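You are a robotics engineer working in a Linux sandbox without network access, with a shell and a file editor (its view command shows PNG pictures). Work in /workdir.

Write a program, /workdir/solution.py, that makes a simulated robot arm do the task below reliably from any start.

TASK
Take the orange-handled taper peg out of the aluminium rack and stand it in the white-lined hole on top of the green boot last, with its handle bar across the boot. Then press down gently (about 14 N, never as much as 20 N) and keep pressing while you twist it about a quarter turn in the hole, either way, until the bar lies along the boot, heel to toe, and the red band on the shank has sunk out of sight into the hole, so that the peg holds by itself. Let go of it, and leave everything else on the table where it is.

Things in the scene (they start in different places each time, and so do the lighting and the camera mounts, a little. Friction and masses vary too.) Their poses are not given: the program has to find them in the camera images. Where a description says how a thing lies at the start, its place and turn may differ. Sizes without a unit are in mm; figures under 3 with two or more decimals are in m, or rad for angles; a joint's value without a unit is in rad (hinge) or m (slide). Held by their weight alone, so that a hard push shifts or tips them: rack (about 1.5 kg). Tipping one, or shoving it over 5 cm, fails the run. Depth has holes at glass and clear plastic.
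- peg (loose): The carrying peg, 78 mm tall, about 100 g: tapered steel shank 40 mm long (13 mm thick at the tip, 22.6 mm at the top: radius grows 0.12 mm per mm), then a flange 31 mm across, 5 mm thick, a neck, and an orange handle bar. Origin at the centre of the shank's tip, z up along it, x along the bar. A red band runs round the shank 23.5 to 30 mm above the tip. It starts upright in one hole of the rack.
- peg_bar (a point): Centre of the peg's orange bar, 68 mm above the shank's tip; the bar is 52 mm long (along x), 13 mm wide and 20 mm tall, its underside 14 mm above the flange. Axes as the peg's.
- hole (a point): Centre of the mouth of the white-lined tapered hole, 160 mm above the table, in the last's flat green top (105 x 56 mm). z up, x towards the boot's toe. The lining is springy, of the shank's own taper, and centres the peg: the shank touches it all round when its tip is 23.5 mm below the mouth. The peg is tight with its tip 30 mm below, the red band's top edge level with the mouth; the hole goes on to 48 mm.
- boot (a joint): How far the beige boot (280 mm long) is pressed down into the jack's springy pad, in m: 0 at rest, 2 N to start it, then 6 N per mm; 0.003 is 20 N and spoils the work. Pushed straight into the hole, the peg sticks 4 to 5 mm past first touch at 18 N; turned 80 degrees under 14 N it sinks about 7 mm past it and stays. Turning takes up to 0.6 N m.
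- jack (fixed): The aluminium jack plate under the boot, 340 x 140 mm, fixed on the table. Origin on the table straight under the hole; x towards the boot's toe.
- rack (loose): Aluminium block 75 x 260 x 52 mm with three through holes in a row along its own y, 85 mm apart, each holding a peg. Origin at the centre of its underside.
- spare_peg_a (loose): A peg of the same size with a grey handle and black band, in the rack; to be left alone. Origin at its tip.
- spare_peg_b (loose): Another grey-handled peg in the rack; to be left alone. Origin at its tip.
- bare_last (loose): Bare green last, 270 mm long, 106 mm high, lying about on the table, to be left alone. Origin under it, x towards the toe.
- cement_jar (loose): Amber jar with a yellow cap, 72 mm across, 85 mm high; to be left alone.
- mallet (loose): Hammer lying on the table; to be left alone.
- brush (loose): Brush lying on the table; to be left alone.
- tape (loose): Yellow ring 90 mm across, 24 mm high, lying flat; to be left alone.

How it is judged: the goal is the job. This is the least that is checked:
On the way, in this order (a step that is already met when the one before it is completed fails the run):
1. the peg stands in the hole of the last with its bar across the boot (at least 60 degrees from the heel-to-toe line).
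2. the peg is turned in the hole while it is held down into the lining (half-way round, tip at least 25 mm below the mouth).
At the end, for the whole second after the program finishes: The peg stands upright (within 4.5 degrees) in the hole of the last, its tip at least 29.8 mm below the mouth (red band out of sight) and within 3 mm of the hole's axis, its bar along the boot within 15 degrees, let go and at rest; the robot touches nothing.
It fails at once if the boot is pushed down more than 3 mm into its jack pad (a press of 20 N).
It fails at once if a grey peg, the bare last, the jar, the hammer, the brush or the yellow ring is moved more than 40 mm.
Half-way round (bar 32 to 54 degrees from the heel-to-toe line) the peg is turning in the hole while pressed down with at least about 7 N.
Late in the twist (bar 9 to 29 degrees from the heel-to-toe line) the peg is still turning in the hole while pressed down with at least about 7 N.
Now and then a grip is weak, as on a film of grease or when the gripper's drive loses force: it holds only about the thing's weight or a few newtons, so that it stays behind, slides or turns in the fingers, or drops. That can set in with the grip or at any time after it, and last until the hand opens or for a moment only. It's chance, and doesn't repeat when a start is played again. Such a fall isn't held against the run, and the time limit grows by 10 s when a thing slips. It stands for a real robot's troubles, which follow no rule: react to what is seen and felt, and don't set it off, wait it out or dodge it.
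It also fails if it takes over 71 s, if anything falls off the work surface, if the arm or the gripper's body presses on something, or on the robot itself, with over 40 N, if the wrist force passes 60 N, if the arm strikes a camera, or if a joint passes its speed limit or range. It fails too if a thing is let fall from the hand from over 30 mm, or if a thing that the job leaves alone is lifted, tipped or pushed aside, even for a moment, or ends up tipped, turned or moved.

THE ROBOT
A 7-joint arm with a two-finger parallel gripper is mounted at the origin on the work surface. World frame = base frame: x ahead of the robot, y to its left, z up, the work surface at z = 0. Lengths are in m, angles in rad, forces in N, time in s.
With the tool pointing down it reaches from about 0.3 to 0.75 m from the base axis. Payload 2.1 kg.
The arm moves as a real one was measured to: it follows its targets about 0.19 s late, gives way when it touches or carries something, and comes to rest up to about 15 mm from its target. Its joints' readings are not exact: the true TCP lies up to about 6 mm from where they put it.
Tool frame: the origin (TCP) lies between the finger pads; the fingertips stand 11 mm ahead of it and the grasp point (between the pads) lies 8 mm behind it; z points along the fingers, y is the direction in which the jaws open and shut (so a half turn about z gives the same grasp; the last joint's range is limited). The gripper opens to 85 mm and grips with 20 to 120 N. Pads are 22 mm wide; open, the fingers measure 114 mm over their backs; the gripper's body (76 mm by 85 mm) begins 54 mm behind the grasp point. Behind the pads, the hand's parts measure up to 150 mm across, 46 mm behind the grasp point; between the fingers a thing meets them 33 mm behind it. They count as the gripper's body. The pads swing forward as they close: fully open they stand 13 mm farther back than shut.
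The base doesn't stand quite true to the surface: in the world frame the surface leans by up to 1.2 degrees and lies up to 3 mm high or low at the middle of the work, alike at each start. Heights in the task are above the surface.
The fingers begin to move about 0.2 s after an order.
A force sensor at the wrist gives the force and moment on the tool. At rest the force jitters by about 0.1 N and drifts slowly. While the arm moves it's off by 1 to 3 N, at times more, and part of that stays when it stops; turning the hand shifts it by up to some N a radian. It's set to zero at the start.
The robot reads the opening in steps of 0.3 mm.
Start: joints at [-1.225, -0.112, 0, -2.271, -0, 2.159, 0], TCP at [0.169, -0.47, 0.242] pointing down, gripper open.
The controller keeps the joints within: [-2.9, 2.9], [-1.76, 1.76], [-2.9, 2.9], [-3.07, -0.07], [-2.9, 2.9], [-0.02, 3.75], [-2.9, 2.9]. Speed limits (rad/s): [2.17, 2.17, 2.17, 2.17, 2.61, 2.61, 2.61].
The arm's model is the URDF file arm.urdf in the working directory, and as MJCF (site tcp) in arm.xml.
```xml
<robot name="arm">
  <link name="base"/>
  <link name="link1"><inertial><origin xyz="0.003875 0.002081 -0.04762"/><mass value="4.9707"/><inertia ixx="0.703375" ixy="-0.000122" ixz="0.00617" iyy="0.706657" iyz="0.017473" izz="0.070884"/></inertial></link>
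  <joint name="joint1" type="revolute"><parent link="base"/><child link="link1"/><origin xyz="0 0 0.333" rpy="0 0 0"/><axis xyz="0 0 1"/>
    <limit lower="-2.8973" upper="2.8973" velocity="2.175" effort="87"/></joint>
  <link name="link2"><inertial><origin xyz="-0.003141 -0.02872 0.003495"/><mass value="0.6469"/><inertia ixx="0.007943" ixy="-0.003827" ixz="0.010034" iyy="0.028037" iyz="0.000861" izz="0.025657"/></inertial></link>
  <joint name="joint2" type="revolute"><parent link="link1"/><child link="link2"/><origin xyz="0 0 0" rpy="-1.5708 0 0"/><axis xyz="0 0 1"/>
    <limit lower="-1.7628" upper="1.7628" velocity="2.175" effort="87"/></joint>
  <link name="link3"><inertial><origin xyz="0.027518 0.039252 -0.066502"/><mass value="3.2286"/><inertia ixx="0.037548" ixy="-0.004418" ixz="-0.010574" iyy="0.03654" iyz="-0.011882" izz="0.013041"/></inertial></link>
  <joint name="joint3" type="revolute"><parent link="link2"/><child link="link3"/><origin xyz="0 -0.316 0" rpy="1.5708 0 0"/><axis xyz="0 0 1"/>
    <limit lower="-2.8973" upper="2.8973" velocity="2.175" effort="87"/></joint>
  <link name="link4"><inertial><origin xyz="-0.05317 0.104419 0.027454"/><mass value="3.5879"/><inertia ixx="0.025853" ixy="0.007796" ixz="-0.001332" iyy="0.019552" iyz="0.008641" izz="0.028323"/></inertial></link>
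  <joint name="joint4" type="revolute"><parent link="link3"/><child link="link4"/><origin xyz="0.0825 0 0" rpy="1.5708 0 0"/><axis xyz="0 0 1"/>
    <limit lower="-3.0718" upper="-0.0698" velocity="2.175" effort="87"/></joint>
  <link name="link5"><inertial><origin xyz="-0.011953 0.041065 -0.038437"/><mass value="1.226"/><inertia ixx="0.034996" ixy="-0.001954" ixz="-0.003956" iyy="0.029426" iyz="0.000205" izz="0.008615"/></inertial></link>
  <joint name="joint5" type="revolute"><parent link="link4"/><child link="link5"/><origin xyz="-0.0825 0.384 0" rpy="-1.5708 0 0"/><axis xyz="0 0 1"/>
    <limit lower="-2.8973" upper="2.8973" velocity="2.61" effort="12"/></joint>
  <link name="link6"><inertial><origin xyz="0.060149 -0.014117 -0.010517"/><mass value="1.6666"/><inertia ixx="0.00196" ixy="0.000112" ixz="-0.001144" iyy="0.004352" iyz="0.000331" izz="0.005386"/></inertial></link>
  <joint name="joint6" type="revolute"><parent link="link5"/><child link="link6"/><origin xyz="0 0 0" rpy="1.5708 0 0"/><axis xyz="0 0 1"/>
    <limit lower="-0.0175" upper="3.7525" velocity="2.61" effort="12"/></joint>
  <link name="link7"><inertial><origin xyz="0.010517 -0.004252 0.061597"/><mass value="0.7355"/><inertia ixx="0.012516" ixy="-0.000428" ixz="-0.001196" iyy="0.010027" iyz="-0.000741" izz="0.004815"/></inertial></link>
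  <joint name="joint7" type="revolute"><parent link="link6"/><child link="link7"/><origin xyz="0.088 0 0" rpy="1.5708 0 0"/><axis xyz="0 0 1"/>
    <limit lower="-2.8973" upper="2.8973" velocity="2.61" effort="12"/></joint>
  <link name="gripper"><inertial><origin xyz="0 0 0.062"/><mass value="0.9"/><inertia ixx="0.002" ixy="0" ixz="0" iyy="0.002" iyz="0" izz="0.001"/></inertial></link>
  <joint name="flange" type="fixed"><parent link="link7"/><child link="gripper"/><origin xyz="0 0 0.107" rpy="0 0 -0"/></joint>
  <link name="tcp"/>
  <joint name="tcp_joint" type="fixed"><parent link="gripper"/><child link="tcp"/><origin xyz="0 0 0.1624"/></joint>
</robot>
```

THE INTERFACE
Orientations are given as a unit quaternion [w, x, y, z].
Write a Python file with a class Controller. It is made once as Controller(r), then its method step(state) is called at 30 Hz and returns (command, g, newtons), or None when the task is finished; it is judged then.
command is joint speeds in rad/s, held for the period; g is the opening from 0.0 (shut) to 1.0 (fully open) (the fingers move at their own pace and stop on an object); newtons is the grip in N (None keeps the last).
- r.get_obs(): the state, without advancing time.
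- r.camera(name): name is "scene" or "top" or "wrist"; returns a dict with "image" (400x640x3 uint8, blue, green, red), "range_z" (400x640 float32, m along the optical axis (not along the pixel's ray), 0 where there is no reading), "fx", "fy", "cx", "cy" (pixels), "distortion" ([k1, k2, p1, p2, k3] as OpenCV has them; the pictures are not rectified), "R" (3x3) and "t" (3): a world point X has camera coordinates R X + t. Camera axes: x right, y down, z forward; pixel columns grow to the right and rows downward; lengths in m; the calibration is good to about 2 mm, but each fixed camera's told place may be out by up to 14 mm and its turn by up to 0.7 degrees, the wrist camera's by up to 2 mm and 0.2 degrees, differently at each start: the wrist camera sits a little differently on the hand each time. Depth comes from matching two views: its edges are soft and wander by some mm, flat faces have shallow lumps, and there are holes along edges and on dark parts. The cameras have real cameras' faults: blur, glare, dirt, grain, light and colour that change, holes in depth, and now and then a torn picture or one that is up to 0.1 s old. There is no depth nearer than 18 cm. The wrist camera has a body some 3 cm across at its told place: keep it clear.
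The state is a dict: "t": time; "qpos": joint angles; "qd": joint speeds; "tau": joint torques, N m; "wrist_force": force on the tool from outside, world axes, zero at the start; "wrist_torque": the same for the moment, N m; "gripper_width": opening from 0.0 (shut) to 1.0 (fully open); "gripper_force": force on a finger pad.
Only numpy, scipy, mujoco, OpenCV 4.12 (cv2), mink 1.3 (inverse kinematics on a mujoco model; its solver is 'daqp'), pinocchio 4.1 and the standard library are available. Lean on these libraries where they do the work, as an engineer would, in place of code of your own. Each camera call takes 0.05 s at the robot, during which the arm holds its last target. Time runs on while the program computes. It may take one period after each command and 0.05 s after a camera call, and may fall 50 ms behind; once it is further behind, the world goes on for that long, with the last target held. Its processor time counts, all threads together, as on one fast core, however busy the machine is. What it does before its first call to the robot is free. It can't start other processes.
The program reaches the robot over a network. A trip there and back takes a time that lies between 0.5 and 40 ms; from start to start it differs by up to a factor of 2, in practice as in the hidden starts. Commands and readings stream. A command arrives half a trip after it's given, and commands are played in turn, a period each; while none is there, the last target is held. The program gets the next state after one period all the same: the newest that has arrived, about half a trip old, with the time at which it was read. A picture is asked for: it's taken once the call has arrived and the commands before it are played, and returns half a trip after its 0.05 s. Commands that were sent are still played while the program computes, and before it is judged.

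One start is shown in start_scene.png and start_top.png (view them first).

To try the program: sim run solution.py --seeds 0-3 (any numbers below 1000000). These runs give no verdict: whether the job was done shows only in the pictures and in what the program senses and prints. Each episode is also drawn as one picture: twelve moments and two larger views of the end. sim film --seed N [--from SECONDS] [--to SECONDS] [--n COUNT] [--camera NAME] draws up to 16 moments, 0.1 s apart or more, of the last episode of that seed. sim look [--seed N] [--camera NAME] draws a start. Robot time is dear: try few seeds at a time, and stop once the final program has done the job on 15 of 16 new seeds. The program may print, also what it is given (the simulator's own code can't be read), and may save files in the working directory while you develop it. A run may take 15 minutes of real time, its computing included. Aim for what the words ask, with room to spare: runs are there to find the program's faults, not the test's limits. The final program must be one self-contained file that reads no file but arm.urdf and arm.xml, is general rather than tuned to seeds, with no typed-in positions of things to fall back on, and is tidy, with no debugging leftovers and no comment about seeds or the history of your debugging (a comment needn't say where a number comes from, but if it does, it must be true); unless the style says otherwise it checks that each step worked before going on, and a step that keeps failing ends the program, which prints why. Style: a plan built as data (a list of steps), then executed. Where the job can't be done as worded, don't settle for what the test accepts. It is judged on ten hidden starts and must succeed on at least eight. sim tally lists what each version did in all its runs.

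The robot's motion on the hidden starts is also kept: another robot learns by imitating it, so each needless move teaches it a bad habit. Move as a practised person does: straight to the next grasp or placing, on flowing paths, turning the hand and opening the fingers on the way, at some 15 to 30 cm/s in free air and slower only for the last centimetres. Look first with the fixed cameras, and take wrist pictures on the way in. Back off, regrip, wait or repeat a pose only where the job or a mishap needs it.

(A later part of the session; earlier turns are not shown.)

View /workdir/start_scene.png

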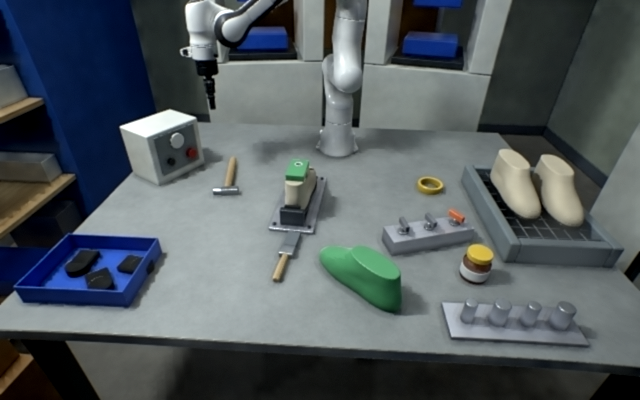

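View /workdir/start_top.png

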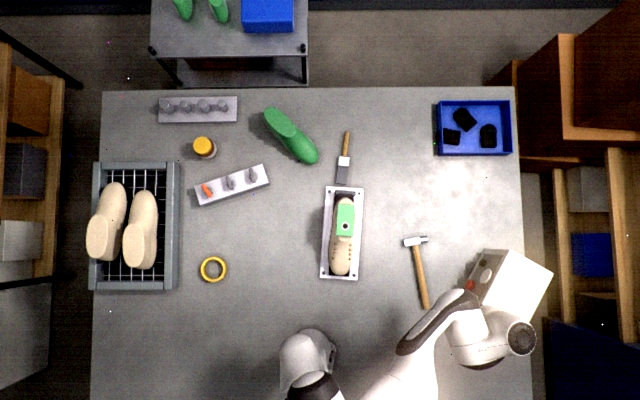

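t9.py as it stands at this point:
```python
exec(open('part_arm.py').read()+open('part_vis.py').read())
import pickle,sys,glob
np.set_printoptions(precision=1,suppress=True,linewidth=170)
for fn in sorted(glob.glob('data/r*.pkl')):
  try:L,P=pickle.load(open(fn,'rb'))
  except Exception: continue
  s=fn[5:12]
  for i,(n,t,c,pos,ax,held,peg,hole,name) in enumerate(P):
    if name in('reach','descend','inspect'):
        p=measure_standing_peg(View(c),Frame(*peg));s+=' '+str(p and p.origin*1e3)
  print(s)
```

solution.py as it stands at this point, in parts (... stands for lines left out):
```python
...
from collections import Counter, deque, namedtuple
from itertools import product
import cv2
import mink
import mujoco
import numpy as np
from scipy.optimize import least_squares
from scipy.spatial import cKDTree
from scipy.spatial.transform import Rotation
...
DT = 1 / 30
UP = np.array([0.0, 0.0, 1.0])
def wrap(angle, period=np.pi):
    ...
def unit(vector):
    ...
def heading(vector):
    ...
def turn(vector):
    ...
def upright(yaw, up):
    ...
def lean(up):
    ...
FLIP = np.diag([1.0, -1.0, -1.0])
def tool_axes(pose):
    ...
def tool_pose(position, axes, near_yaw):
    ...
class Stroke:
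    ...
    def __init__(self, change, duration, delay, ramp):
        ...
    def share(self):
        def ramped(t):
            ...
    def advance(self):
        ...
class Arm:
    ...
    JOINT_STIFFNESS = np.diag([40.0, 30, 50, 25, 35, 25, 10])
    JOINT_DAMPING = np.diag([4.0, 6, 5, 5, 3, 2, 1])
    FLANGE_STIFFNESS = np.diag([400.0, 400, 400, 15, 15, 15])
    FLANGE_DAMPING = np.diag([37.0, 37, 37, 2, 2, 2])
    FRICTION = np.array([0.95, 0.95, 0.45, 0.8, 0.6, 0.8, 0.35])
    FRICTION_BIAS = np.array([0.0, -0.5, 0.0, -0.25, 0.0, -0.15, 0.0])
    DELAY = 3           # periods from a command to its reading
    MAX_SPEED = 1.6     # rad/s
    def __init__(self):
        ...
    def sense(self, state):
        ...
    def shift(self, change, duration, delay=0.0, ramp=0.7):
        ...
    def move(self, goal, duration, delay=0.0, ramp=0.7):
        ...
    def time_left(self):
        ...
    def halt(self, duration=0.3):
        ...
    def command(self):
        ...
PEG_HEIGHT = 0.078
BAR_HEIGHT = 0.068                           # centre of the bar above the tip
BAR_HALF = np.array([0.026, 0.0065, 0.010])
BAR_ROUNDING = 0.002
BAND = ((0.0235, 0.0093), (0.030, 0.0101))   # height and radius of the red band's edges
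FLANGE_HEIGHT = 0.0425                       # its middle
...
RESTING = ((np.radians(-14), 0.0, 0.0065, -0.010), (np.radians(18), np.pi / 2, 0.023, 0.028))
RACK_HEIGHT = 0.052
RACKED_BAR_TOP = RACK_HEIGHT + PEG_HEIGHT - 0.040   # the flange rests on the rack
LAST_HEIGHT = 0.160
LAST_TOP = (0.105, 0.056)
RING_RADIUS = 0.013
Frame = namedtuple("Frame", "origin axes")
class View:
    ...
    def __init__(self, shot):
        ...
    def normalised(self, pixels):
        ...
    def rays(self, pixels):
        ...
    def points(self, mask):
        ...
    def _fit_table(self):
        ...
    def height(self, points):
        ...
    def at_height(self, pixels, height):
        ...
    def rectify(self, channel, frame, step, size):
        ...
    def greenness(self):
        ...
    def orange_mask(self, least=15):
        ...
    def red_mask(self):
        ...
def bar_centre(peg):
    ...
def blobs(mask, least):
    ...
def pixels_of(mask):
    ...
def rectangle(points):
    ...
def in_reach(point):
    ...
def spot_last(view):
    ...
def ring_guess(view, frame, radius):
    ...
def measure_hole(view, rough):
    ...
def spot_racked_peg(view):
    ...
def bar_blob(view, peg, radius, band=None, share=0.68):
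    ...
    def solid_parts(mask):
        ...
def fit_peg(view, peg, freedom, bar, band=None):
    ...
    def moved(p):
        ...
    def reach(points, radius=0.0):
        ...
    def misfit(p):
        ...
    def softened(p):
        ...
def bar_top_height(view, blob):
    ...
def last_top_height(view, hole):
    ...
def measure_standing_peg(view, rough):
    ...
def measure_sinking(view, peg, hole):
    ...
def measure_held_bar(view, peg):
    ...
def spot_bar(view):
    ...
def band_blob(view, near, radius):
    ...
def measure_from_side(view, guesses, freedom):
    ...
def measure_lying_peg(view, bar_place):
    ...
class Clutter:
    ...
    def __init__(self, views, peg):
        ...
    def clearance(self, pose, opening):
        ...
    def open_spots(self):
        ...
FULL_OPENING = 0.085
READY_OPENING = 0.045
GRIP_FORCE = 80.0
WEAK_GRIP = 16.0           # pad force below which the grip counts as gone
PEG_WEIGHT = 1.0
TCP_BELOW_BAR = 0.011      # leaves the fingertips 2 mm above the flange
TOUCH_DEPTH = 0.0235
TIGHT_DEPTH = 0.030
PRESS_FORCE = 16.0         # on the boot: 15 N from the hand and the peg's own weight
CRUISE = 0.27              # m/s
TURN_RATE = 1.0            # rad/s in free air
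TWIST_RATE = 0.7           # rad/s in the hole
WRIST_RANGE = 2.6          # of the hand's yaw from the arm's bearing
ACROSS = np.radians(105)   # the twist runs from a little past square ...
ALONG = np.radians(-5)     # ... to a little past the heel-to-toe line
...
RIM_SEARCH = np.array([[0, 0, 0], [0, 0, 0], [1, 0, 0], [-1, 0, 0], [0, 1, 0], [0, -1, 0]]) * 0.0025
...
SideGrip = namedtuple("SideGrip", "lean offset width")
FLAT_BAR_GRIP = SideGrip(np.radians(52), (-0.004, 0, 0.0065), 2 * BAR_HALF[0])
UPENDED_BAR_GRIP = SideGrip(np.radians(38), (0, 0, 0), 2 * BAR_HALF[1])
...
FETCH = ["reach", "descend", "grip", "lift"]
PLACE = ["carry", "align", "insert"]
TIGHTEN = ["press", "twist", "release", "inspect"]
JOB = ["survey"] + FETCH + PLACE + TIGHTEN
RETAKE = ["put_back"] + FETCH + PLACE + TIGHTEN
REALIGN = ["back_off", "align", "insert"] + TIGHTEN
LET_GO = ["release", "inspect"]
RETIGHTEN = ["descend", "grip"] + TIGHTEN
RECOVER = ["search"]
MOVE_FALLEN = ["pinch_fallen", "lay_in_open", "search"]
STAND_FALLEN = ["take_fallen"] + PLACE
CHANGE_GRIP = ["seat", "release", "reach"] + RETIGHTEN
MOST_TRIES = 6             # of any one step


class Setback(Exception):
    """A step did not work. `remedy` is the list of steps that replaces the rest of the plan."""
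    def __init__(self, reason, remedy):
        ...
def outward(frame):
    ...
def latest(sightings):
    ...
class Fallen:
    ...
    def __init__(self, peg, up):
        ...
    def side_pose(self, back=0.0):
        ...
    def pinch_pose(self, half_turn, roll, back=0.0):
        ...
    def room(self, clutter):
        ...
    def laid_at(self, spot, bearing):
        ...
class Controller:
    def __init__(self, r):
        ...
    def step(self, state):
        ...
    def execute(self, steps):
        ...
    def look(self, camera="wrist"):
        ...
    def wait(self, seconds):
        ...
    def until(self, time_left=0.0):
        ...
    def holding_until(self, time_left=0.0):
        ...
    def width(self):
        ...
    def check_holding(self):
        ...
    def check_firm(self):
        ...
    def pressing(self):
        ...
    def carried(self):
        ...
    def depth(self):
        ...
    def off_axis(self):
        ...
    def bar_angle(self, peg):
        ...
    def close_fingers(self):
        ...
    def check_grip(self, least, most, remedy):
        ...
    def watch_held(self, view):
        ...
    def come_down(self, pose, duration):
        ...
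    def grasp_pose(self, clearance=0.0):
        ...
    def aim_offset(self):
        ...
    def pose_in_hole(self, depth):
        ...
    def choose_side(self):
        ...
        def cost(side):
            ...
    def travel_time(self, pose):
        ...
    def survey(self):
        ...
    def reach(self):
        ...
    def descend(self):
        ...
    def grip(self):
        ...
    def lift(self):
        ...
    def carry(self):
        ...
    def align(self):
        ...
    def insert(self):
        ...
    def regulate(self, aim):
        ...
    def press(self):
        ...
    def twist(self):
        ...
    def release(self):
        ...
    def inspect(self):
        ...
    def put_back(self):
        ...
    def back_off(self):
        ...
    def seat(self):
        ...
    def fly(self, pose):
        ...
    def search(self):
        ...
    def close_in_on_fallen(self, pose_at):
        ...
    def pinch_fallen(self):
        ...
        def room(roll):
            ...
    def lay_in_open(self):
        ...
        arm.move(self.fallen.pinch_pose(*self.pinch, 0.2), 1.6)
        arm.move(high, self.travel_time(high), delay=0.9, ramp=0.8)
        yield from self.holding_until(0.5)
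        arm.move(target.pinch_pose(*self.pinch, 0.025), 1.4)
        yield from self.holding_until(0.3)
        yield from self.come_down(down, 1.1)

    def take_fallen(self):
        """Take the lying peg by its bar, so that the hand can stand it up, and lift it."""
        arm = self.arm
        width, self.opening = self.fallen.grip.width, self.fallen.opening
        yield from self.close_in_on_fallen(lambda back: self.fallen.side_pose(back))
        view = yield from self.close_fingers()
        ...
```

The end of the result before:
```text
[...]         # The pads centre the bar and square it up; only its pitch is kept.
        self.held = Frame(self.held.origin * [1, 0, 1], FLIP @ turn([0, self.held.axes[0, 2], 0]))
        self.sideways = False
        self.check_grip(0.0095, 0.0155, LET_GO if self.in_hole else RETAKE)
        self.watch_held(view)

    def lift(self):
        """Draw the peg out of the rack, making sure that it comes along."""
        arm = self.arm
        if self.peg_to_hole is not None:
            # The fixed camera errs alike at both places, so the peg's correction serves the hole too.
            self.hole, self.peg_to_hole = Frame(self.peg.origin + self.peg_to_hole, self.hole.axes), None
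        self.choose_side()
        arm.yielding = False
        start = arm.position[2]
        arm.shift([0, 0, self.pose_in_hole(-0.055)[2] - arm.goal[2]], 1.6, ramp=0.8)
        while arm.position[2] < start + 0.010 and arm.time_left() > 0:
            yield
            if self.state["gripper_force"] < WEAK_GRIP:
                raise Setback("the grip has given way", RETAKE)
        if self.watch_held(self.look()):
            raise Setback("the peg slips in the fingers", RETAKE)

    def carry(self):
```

```bash
cd /workdir && sim run solution.py --seeds 208-211; sim run solution.py --seeds 212-215
```

```text
seed 208: ran (32.06 s)
  peaks (forces smoothed over 0.04 s; joint_speed as a share of its limit): {'wrist_N': 15.54, 'joint_speed': 0.34}
  printed:
    5.6 s, lift: the grip has given way.
    22.1 s, inspect: not tight yet: tip 30.0 mm below the mouth, bar 3 degrees off the boot's line.
    Done at 30.7 s: tip 31.3 mm below the mouth, bar 5 degrees off the boot's line.
seed 209: ran (19.07 s)
  peaks (forces smoothed over 0.04 s; joint_speed as a share of its limit): {'wrist_N': 15.35, 'joint_speed': 0.33}
  printed:
    Done at 17.7 s: tip 30.4 mm below the mouth, bar 4 degrees off the boot's line.
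seed 210: ran (19.24 s)
  peaks (forces smoothed over 0.04 s; joint_speed as a share of its limit): {'wrist_N': 15.55, 'joint_speed': 0.3}
  printed:
    Done at 17.9 s: tip 30.5 mm below the mouth, bar 5 degrees off the boot's line.
seed 211: ran (23.23 s)
  peaks (forces smoothed over 0.04 s; joint_speed as a share of its limit): {'wrist_N': 15.51, 'joint_speed': 0.32}
  printed:
    5.8 s, lift: the grip has given way.
    Done at 21.9 s: tip 30.4 mm below the mouth, bar 4 degrees off the boot's line.
seed 208 drawn, picture: /workdir/pics/film_52_208.png
seed 209 drawn, picture: /workdir/pics/film_52_209.png
seed 210 drawn, picture: /workdir/pics/film_52_210.png
seed 211 drawn, picture: /workdir/pics/film_52_211.png
4 run
seed 212: ran (19.24 s)
  peaks (forces smoothed over 0.04 s; joint_speed as a share of its limit): {'wrist_N': 15.55, 'joint_speed': 0.32}
  printed:
    Done at 17.9 s: tip 30.6 mm below the mouth, bar 5 degrees off the boot's line.
seed 213: ran (18.44 s)
  peaks (forces smoothed over 0.04 s; joint_speed as a share of its limit): {'wrist_N': 15.36, 'joint_speed': 0.47}
  printed:
    Done at 17.1 s: tip 30.5 mm below the mouth, bar 5 degrees off the boot's line.
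seed 214: ran (23.82 s)
  peaks (forces smoothed over 0.04 s; joint_speed as a share of its limit): {'wrist_N': 16.01, 'joint_speed': 0.34}
  printed:
    10.9 s, insert: the peg hangs too low in the fingers to be twisted.
    Done at 22.5 s: tip 30.6 mm below the mouth, bar 5 degrees off the boot's line.
seed 215: ran (19.04 s)
  peaks (forces smoothed over 0.04 s; joint_speed as a share of its limit): {'wrist_N': 15.6, 'joint_speed': 0.44}
  printed:
    Done at 17.7 s: tip 30.7 mm below the mouth, bar 6 degrees off the boot's line.
seed 212 drawn, picture: /workdir/pics/film_56_212.png
seed 213 drawn, picture: /workdir/pics/film_56_213.png
seed 214 drawn, picture: /workdir/pics/film_56_214.png
seed 215 drawn, picture: /workdir/pics/film_56_215.png
4 run
```

```bash
cd /workdir && python - <<'E'
import cv2,numpy as np
fs=[f'pics/film_{v}_{s}.png' for v,a in((43,200),(47,204),(52,208),(56,212)) for s in range(a,a+4)]
ims=[cv2.imread(f) for f in fs]
e=[cv2.putText(i[750:1050,150:450].copy(),f[-7:-4],(5,20),0,.7,(0,255,255),2) for i,f in zip(ims,fs)]
cv2.imwrite('m.png',np.vstack([np.hstack(e[k:k+4]) for k in range(0,16,4)]))
d=[]
for i in ims:
    a,b=i[60:225,0:300],i[510:675,900:1200]
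    g=lambda x:cv2.cvtColor(x,cv2.COLOR_BGR2GRAY)
    d.append(cv2.resize(np.dstack([g(a),g(a),g(b)]),None,fx=1.5,fy=1.5))
cv2.imwrite('m2.png',np.vstack([np.hstack(d[k:k+4]) for k in range(0,16,4)]))
E
sim film --seed 214 --from 5.2 --to 13.5 --n 16 --camera wrist; sim tally; grep -n -i -E "seed|DEV|debug|print|open\(" solution.py; awk 'length>120' solution.py | wc -l; sed -n 1,40p solution.py
```

View /workdir/m.png

View /workdir/m2.png

```text
picture: /workdir/pics/part_3_214.png
versions 1-7: 24 runs
version 8, dev2.py: 1 runs, on seeds 8; peak wrist force 3 N, highest fall 86 mm, largest shift of a thing to be left alone 0 mm
version 9, dev2.py: 1 runs, on seeds 8; peak wrist force 3 N, highest fall 86 mm, largest shift of a thing to be left alone 0 mm
version 10, dev2.py: 1 runs, on seeds 8; peak wrist force 17 N, highest fall 86 mm, largest shift of a thing to be left alone 0 mm
version 11, dev2.py: 1 runs, on seeds 8; peak wrist force 6 N, highest fall 86 mm, largest shift of a thing to be left alone 0 mm
version 12, dev2.py: 1 runs, on seeds 8; peak wrist force 6 N, highest fall 86 mm, largest shift of a thing to be left alone 0 mm
version 13, dev2.py: 1 runs, on seeds 1; peak wrist force 16 N, highest fall 176 mm, largest shift of a thing to be left alone 29 mm
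version 14, dev2.py: 1 runs, on seeds 8; peak wrist force 15 N, highest fall 86 mm, largest shift of a thing to be left alone 0 mm
version 15, dev3.py: 1 runs, on seeds 2; peak wrist force 15 N, highest fall 0 mm, largest shift of a thing to be left alone 0 mm
version 16, solution.py: 6 runs, on seeds 100-105; peak wrist force 16 N, highest fall 0 mm, largest shift of a thing to be left alone 0 mm
version 17, dev.py: 1 runs, on seeds 102; peak wrist force 16 N, highest fall 0 mm, largest shift of a thing to be left alone 0 mm
version 18, solution.py as it stands: 16 runs, on seeds 200-215; peak wrist force 16 N, highest fall 0 mm, largest shift of a thing to be left alone 0 mm
version 19, dev.py: 1 runs, on seeds 206; peak wrist force 16 N, highest fall 0 mm, largest shift of a thing to be left alone 0 mm
785:                print(f"{self.state['t']:.1f} s, {trouble}")
788:            print(f"Giving up: {trouble}")
1021:                print(f"{self.state['t']:.1f} s, align: the peg has slid in the fingers")
1143:        print(f"Done at {self.state['t']:.1f} s: {report}.")
1255:    def lay_in_open(self):
0
"""Stand the orange taper peg in the boot last and twist it tight under a gentle press."""
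from collections import Counter, deque, namedtuple
from itertools import product

import cv2
import mink
import mujoco
import numpy as np
from scipy.optimize import least_squares
from scipy.spatial import cKDTree
from scipy.spatial.transform import Rotation

cv2.setNumThreads(1)

DT = 1 / 30
UP = np.array([0.0, 0.0, 1.0])


def wrap(angle, period=np.pi):
    """The equivalent of an angle that lies nearest to zero."""
    return (angle + period / 2) % period - period / 2


def unit(vector):
    return vector / np.linalg.norm(vector)


def heading(vector):
    return np.arctan2(vector[1], vector[0])


def turn(vector):
    """Rotation matrix of a rotation vector."""
    return Rotation.from_rotvec(vector).as_matrix()


def upright(yaw, up):
    """Axes with z along `up`, turned about it by `yaw`."""
    return turn(lean(up)) @ turn(yaw * UP)
```

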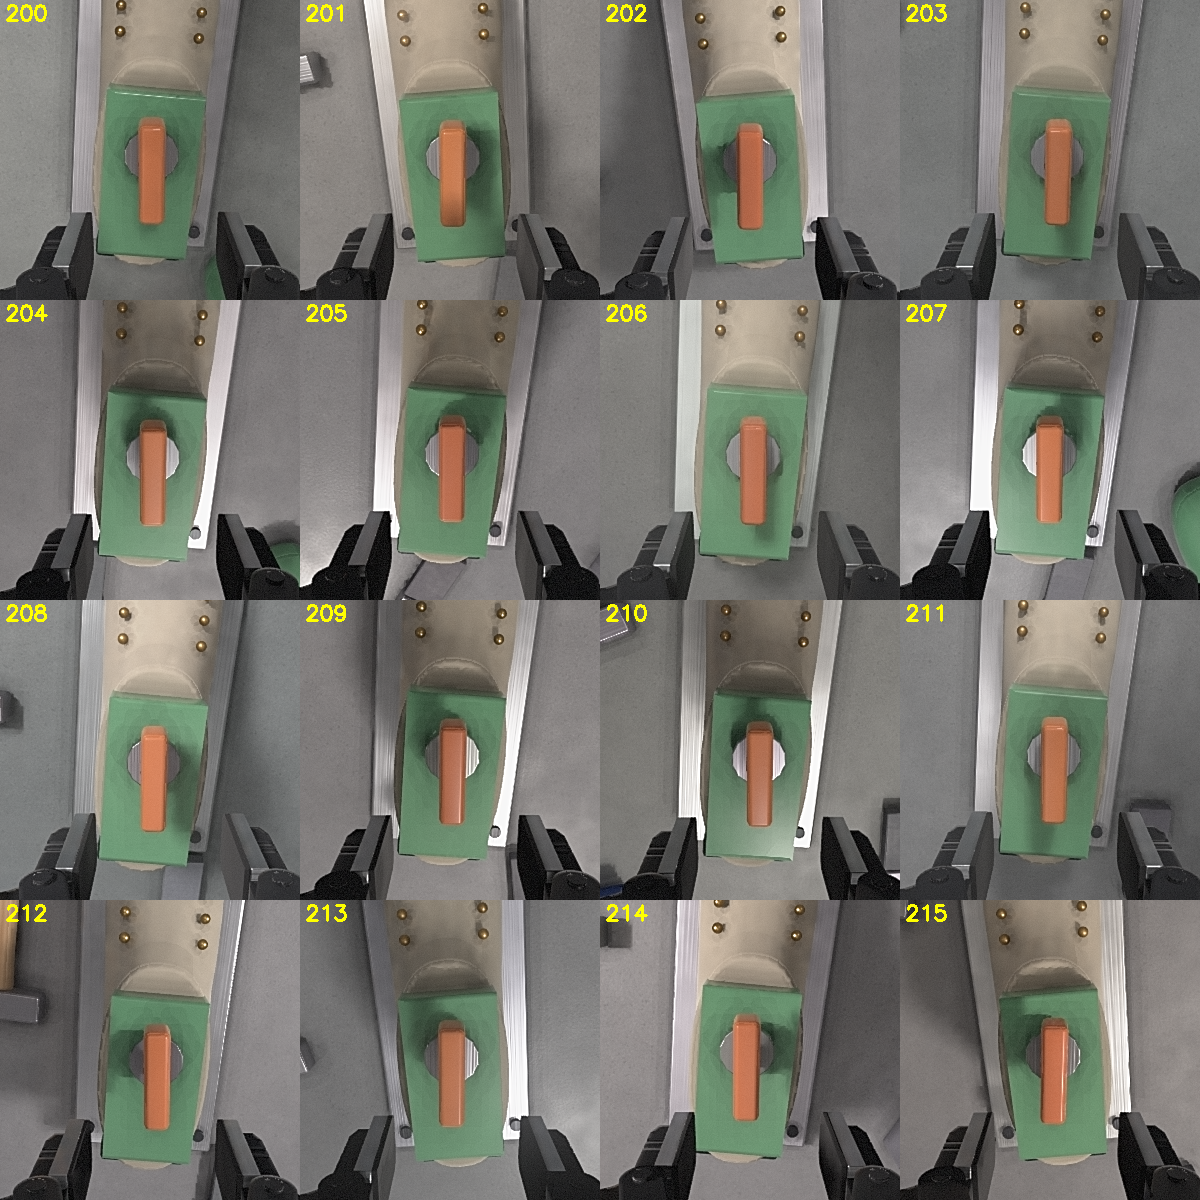

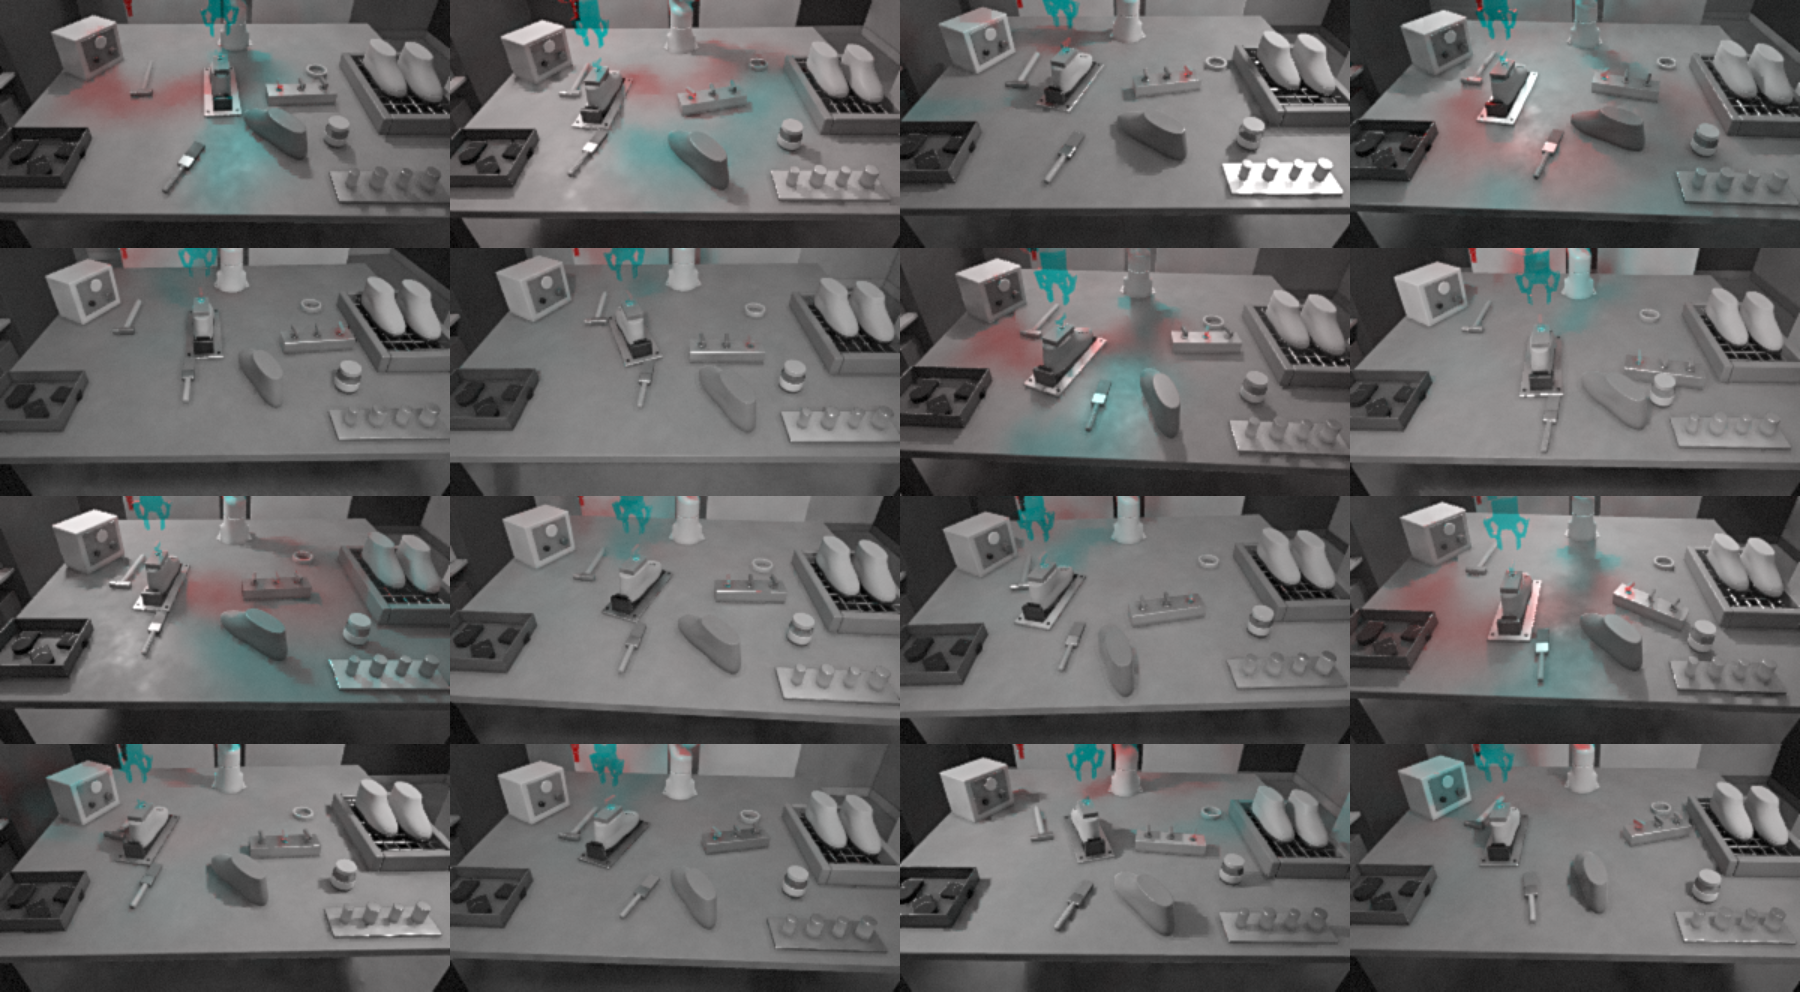

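View /workdir/pics/part_3_214.png

```bash
cd /workdir && sim tally --help 2>&1 | head; ls pics | grep -E "_1\.png"
```

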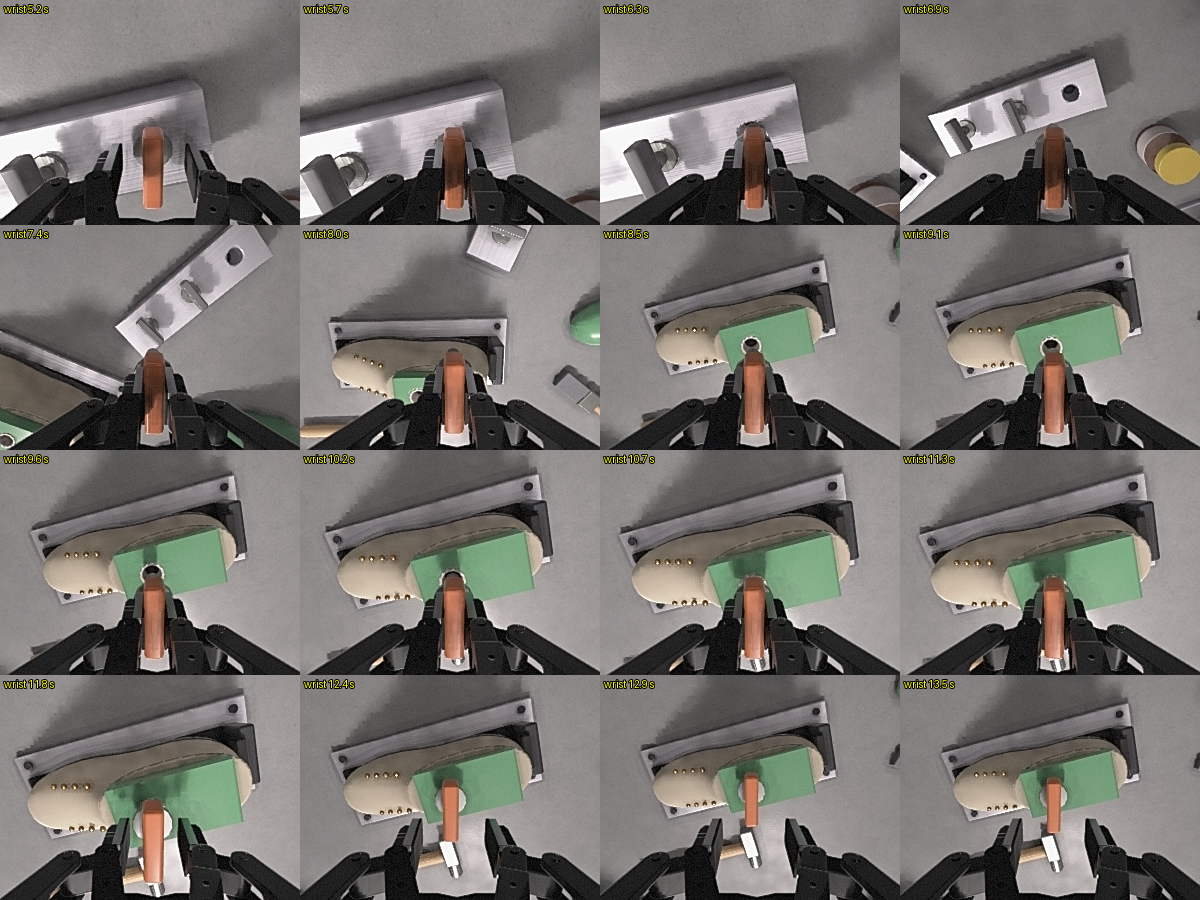

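```text
usage: sim tally [-h] [program]

positional arguments:
  program

options:
  -h, --help  show this help message and exit
film_18_1.png
film_30_1.png
```

```bash
cd /workdir && sim film --seed 1 --from 5 --to 35 --n 16 --camera scene; sim tally solution.py; sim tally dev.py;  sim tally dev2.py | head -5
```

View /workdir/pics/film_30_1.png

```text
picture: /workdir/pics/part_4_1.png
versions 1-7: 24 runs
version 8, dev2.py: 1 runs, on seeds 8; peak wrist force 3 N, highest fall 86 mm, largest shift of a thing to be left alone 0 mm
version 9, dev2.py: 1 runs, on seeds 8; peak wrist force 3 N, highest fall 86 mm, largest shift of a thing to be left alone 0 mm
version 10, dev2.py: 1 runs, on seeds 8; peak wrist force 17 N, highest fall 86 mm, largest shift of a thing to be left alone 0 mm
version 11, dev2.py: 1 runs, on seeds 8; peak wrist force 6 N, highest fall 86 mm, largest shift of a thing to be left alone 0 mm
version 12, dev2.py: 1 runs, on seeds 8; peak wrist force 6 N, highest fall 86 mm, largest shift of a thing to be left alone 0 mm
version 13, dev2.py: 1 runs, on seeds 1; peak wrist force 16 N, highest fall 176 mm, largest shift of a thing to be left alone 29 mm
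version 14, dev2.py: 1 runs, on seeds 8; peak wrist force 15 N, highest fall 86 mm, largest shift of a thing to be left alone 0 mm
version 15, dev3.py: 1 runs, on seeds 2; peak wrist force 15 N, highest fall 0 mm, largest shift of a thing to be left alone 0 mm
version 16, solution.py: 6 runs, on seeds 100-105; peak wrist force 16 N, highest fall 0 mm, largest shift of a thing to be left alone 0 mm
version 17, dev.py: 1 runs, on seeds 102; peak wrist force 16 N, highest fall 0 mm, largest shift of a thing to be left alone 0 mm
version 18, solution.py as it stands: 16 runs, on seeds 200-215; peak wrist force 16 N, highest fall 0 mm, largest shift of a thing to be left alone 0 mm
version 19, dev.py: 1 runs, on seeds 206; peak wrist force 16 N, highest fall 0 mm, largest shift of a thing to be left alone 0 mm
versions 1-7: 24 runs
version 8, dev2.py: 1 runs, on seeds 8; peak wrist force 3 N, highest fall 86 mm, largest shift of a thing to be left alone 0 mm
version 9, dev2.py: 1 runs, on seeds 8; peak wrist force 3 N, highest fall 86 mm, largest shift of a thing to be left alone 0 mm
version 10, dev2.py: 1 runs, on seeds 8; peak wrist force 17 N, highest fall 86 mm, largest shift of a thing to be left alone 0 mm
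version 11, dev2.py: 1 runs, on seeds 8; peak wrist force 6 N, highest fall 86 mm, largest shift of a thing to be left alone 0 mm
version 12, dev2.py: 1 runs, on seeds 8; peak wrist force 6 N, highest fall 86 mm, largest shift of a thing to be left alone 0 mm
version 13, dev2.py: 1 runs, on seeds 1; peak wrist force 16 N, highest fall 176 mm, largest shift of a thing to be left alone 29 mm
version 14, dev2.py: 1 runs, on seeds 8; peak wrist force 15 N, highest fall 86 mm, largest shift of a thing to be left alone 0 mm
version 15, dev3.py: 1 runs, on seeds 2; peak wrist force 15 N, highest fall 0 mm, largest shift of a thing to be left alone 0 mm
version 16, solution.py: 6 runs, on seeds 100-105; peak wrist force 16 N, highest fall 0 mm, largest shift of a thing to be left alone 0 mm
version 17, dev.py: 1 runs, on seeds 102; peak wrist force 16 N, highest fall 0 mm, largest shift of a thing to be left alone 0 mm
version 18, solution.py: 16 runs, on seeds 200-215; peak wrist force 16 N, highest fall 0 mm, largest shift of a thing to be left alone 0 mm
version 19, dev.py as it stands: 1 runs, on seeds 206; peak wrist force 16 N, highest fall 0 mm, largest shift of a thing to be left alone 0 mm
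versions 1-7: 24 runs
version 8, dev2.py: 1 runs, on seeds 8; peak wrist force 3 N, highest fall 86 mm, largest shift of a thing to be left alone 0 mm
version 9, dev2.py: 1 runs, on seeds 8; peak wrist force 3 N, highest fall 86 mm, largest shift of a thing to be left alone 0 mm
version 10, dev2.py: 1 runs, on seeds 8; peak wrist force 17 N, highest fall 86 mm, largest shift of a thing to be left alone 0 mm
version 11, dev2.py: 1 runs, on seeds 8; peak wrist force 6 N, highest fall 86 mm, largest shift of a thing to be left alone 0 mm
```

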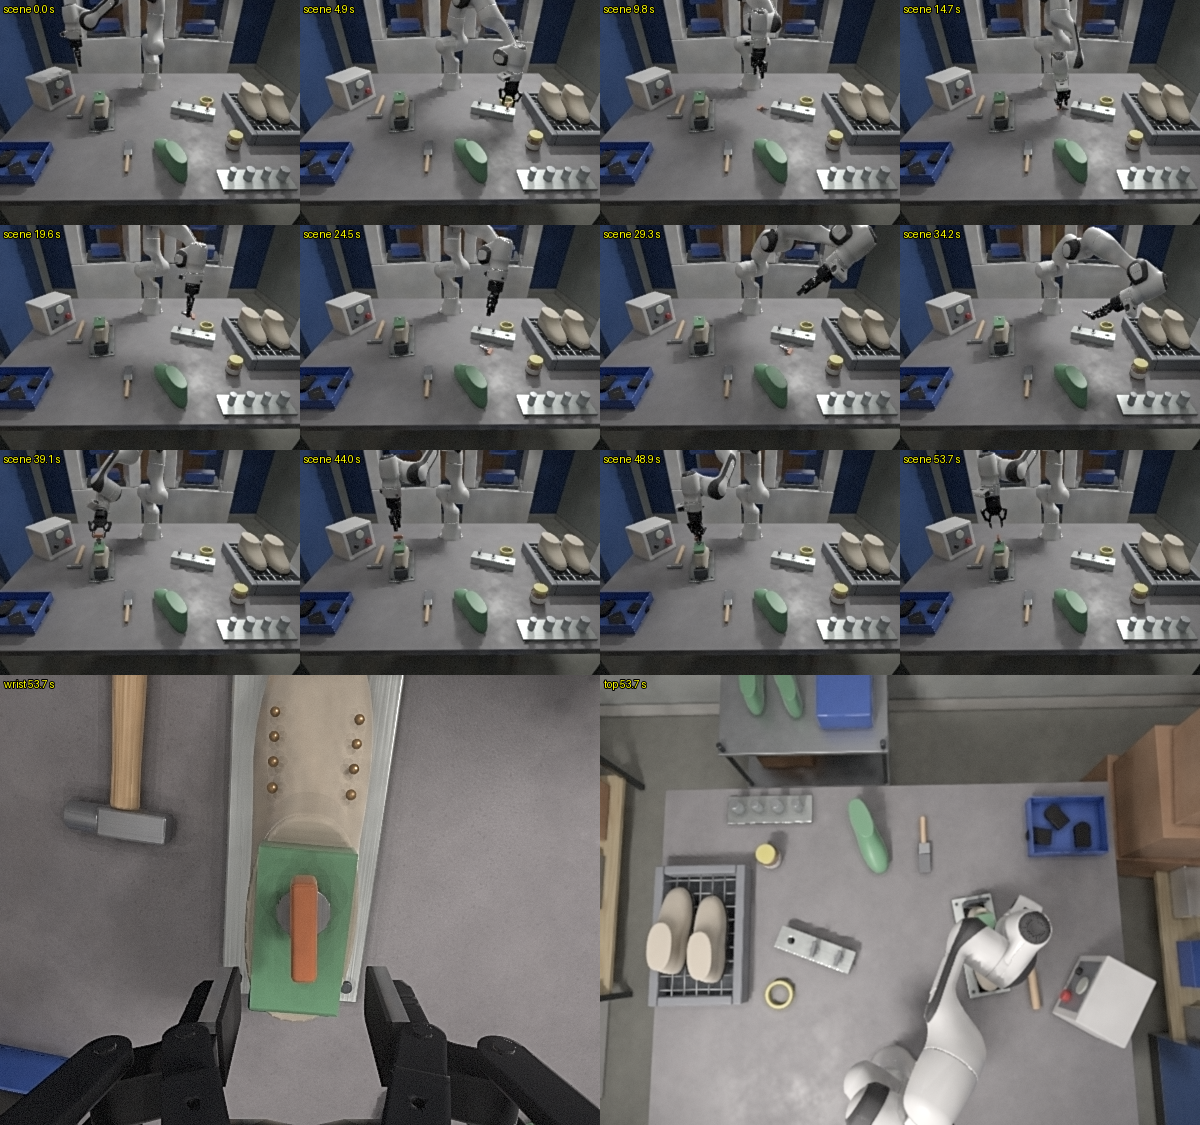

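```bash
cd /workdir && sim film --seed 1 --from 29 --to 33.5 --n 12 --camera scene; cat > t13.py <<'E'
exec(open('all.py').read())
import pickle,glob
np.set_printoptions(precision=3,suppress=True,linewidth=170)
for fn in sorted(glob.glob('data/r*.pkl')):
    try:L,P=pickle.load(open(fn,'rb'))
    except Exception: continue
    if any(p[-1]=='take_fallen' for p in P):
        print(fn,L[-1]['t'],[(p[0][0],round(p[1],1),p[-1]) for p in P])
E
python t13.py; ls -la data
```

```text
picture: /workdir/pics/part_5_1.png
data/r324846.pkl 52.2417 [('t', 0.0, 'survey'), ('w', 3.6, 'reach'), ('w', 4.3, 'descend'), ('w', 4.8, 'descend'), ('w', 5.9, 'grip'), ('w', 6.4, 'lift'), ('w', 8.3, 'search'), ('w', 9.5, 'search'), ('w', 13.6, 'pinch_fallen'), ('w', 15.7, 'pinch_fallen'), ('w', 24.2, 'search'), ('w', 25.9, 'search'), ('w', 30.6, 'take_fallen'), ('w', 32.7, 'take_fallen'), ('w', 36.5, 'align'), ('w', 36.9, 'align'), ('w', 37.3, 'align'), ('w', 43.6, 'reach'), ('w', 44.3, 'descend'), ('w', 44.8, 'descend'), ('w', 45.9, 'grip'), ('w', 52.2, 'inspect'), ('w', 52.3, 'inspect')]
data/r946661.pkl 50.6 [('t', 0.0, 'survey'), ('w', 3.0, 'reach'), ('w', 3.6, 'descend'), ('w', 4.2, 'descend'), ('w', 5.2, 'grip'), ('w', 5.8, 'lift'), ('w', 8.0, 'search'), ('w', 9.2, 'search'), ('w', 11.9, 'pinch_fallen'), ('w', 13.9, 'pinch_fallen'), ('w', 21.8, 'search'), ('w', 22.8, 'search'), ('w', 25.7, 'take_fallen'), ('w', 27.8, 'take_fallen'), ('w', 32.4, 'align'), ('w', 32.7, 'align'), ('w', 33.1, 'align'), ('w', 37.7, 'reach'), ('w', 38.3, 'descend'), ('w', 38.8, 'descend'), ('w', 39.9, 'grip'), ('w', 42.0, 'inspect'), ('w', 42.1, 'inspect'), ('w', 42.5, 'descend'), ('w', 43.0, 'descend'), ('w', 44.0, 'grip'), ('w', 50.6, 'inspect'), ('w', 50.7, 'inspect')]
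total 648960
drwxr-xr-x 2 agent agent     4096 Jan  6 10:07 .
drwxr-xr-x 4 agent agent     4096 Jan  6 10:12 ..
-rw-r--r-- 1 agent agent 19968584 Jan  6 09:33 f1.pkl
-rw-r--r-- 1 agent agent 32660677 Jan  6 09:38 f2.pkl
-rw-r--r-- 1 agent agent 52377535 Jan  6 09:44 f3.pkl
-rw-r--r-- 1 agent agent 36550637 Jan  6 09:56 f4.pkl
-rw-r--r-- 1 agent agent 42525197 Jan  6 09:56 f5.pkl
-rw-r--r-- 1 agent agent 29070330 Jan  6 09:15 p1.pkl
-rw-r--r-- 1 agent agent 25523151 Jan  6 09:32 r264671.pkl
-rw-r--r-- 1 agent agent 36478852 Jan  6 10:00 r276423.pkl
-rw-r--r-- 1 agent agent 18366318 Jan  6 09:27 r279825.pkl
-rw-r--r-- 1 agent agent 42525197 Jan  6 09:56 r324846.pkl
-rw-r--r-- 1 agent agent 18412585 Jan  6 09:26 r435200.pkl
-rw-r--r-- 1 agent agent 43719498 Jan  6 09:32 r455891.pkl
-rw-r--r-- 1 agent agent 18335852 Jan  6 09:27 r529892.pkl
-rw-r--r-- 1 agent agent 21945647 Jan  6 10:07 r552867.pkl
-rw-r--r-- 1 agent agent 21939772 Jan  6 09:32 r616765.pkl
-rw-r--r-- 1 agent agent 43757742 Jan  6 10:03 r635288.pkl
-rw-r--r-- 1 agent agent 25542405 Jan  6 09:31 r645495.pkl
-rw-r--r-- 1 agent agent 18351326 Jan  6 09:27 r910468.pkl
-rw-r--r-- 1 agent agent 21961732 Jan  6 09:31 r933765.pkl
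-rw-r--r-- 1 agent agent 51441677 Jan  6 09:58 r946661.pkl
-rw-r--r-- 1 agent agent  5377878 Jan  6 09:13 s0.pkl
-rw-r--r-- 1 agent agent  5377878 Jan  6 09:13 s1.pkl
-rw-r--r-- 1 agent agent  5377878 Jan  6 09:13 s2.pkl
-rw-r--r-- 1 agent agent  5377878 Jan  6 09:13 s3.pkl
-rw-r--r-- 1 agent agent  5377878 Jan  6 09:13 s4.pkl
-rw-r--r-- 1 agent agent  5377878 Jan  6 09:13 s5.pkl
-rw-r--r-- 1 agent agent  5377878 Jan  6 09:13 s6.pkl
-rw-r--r-- 1 agent agent  5377878 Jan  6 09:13 s7.pkl
```

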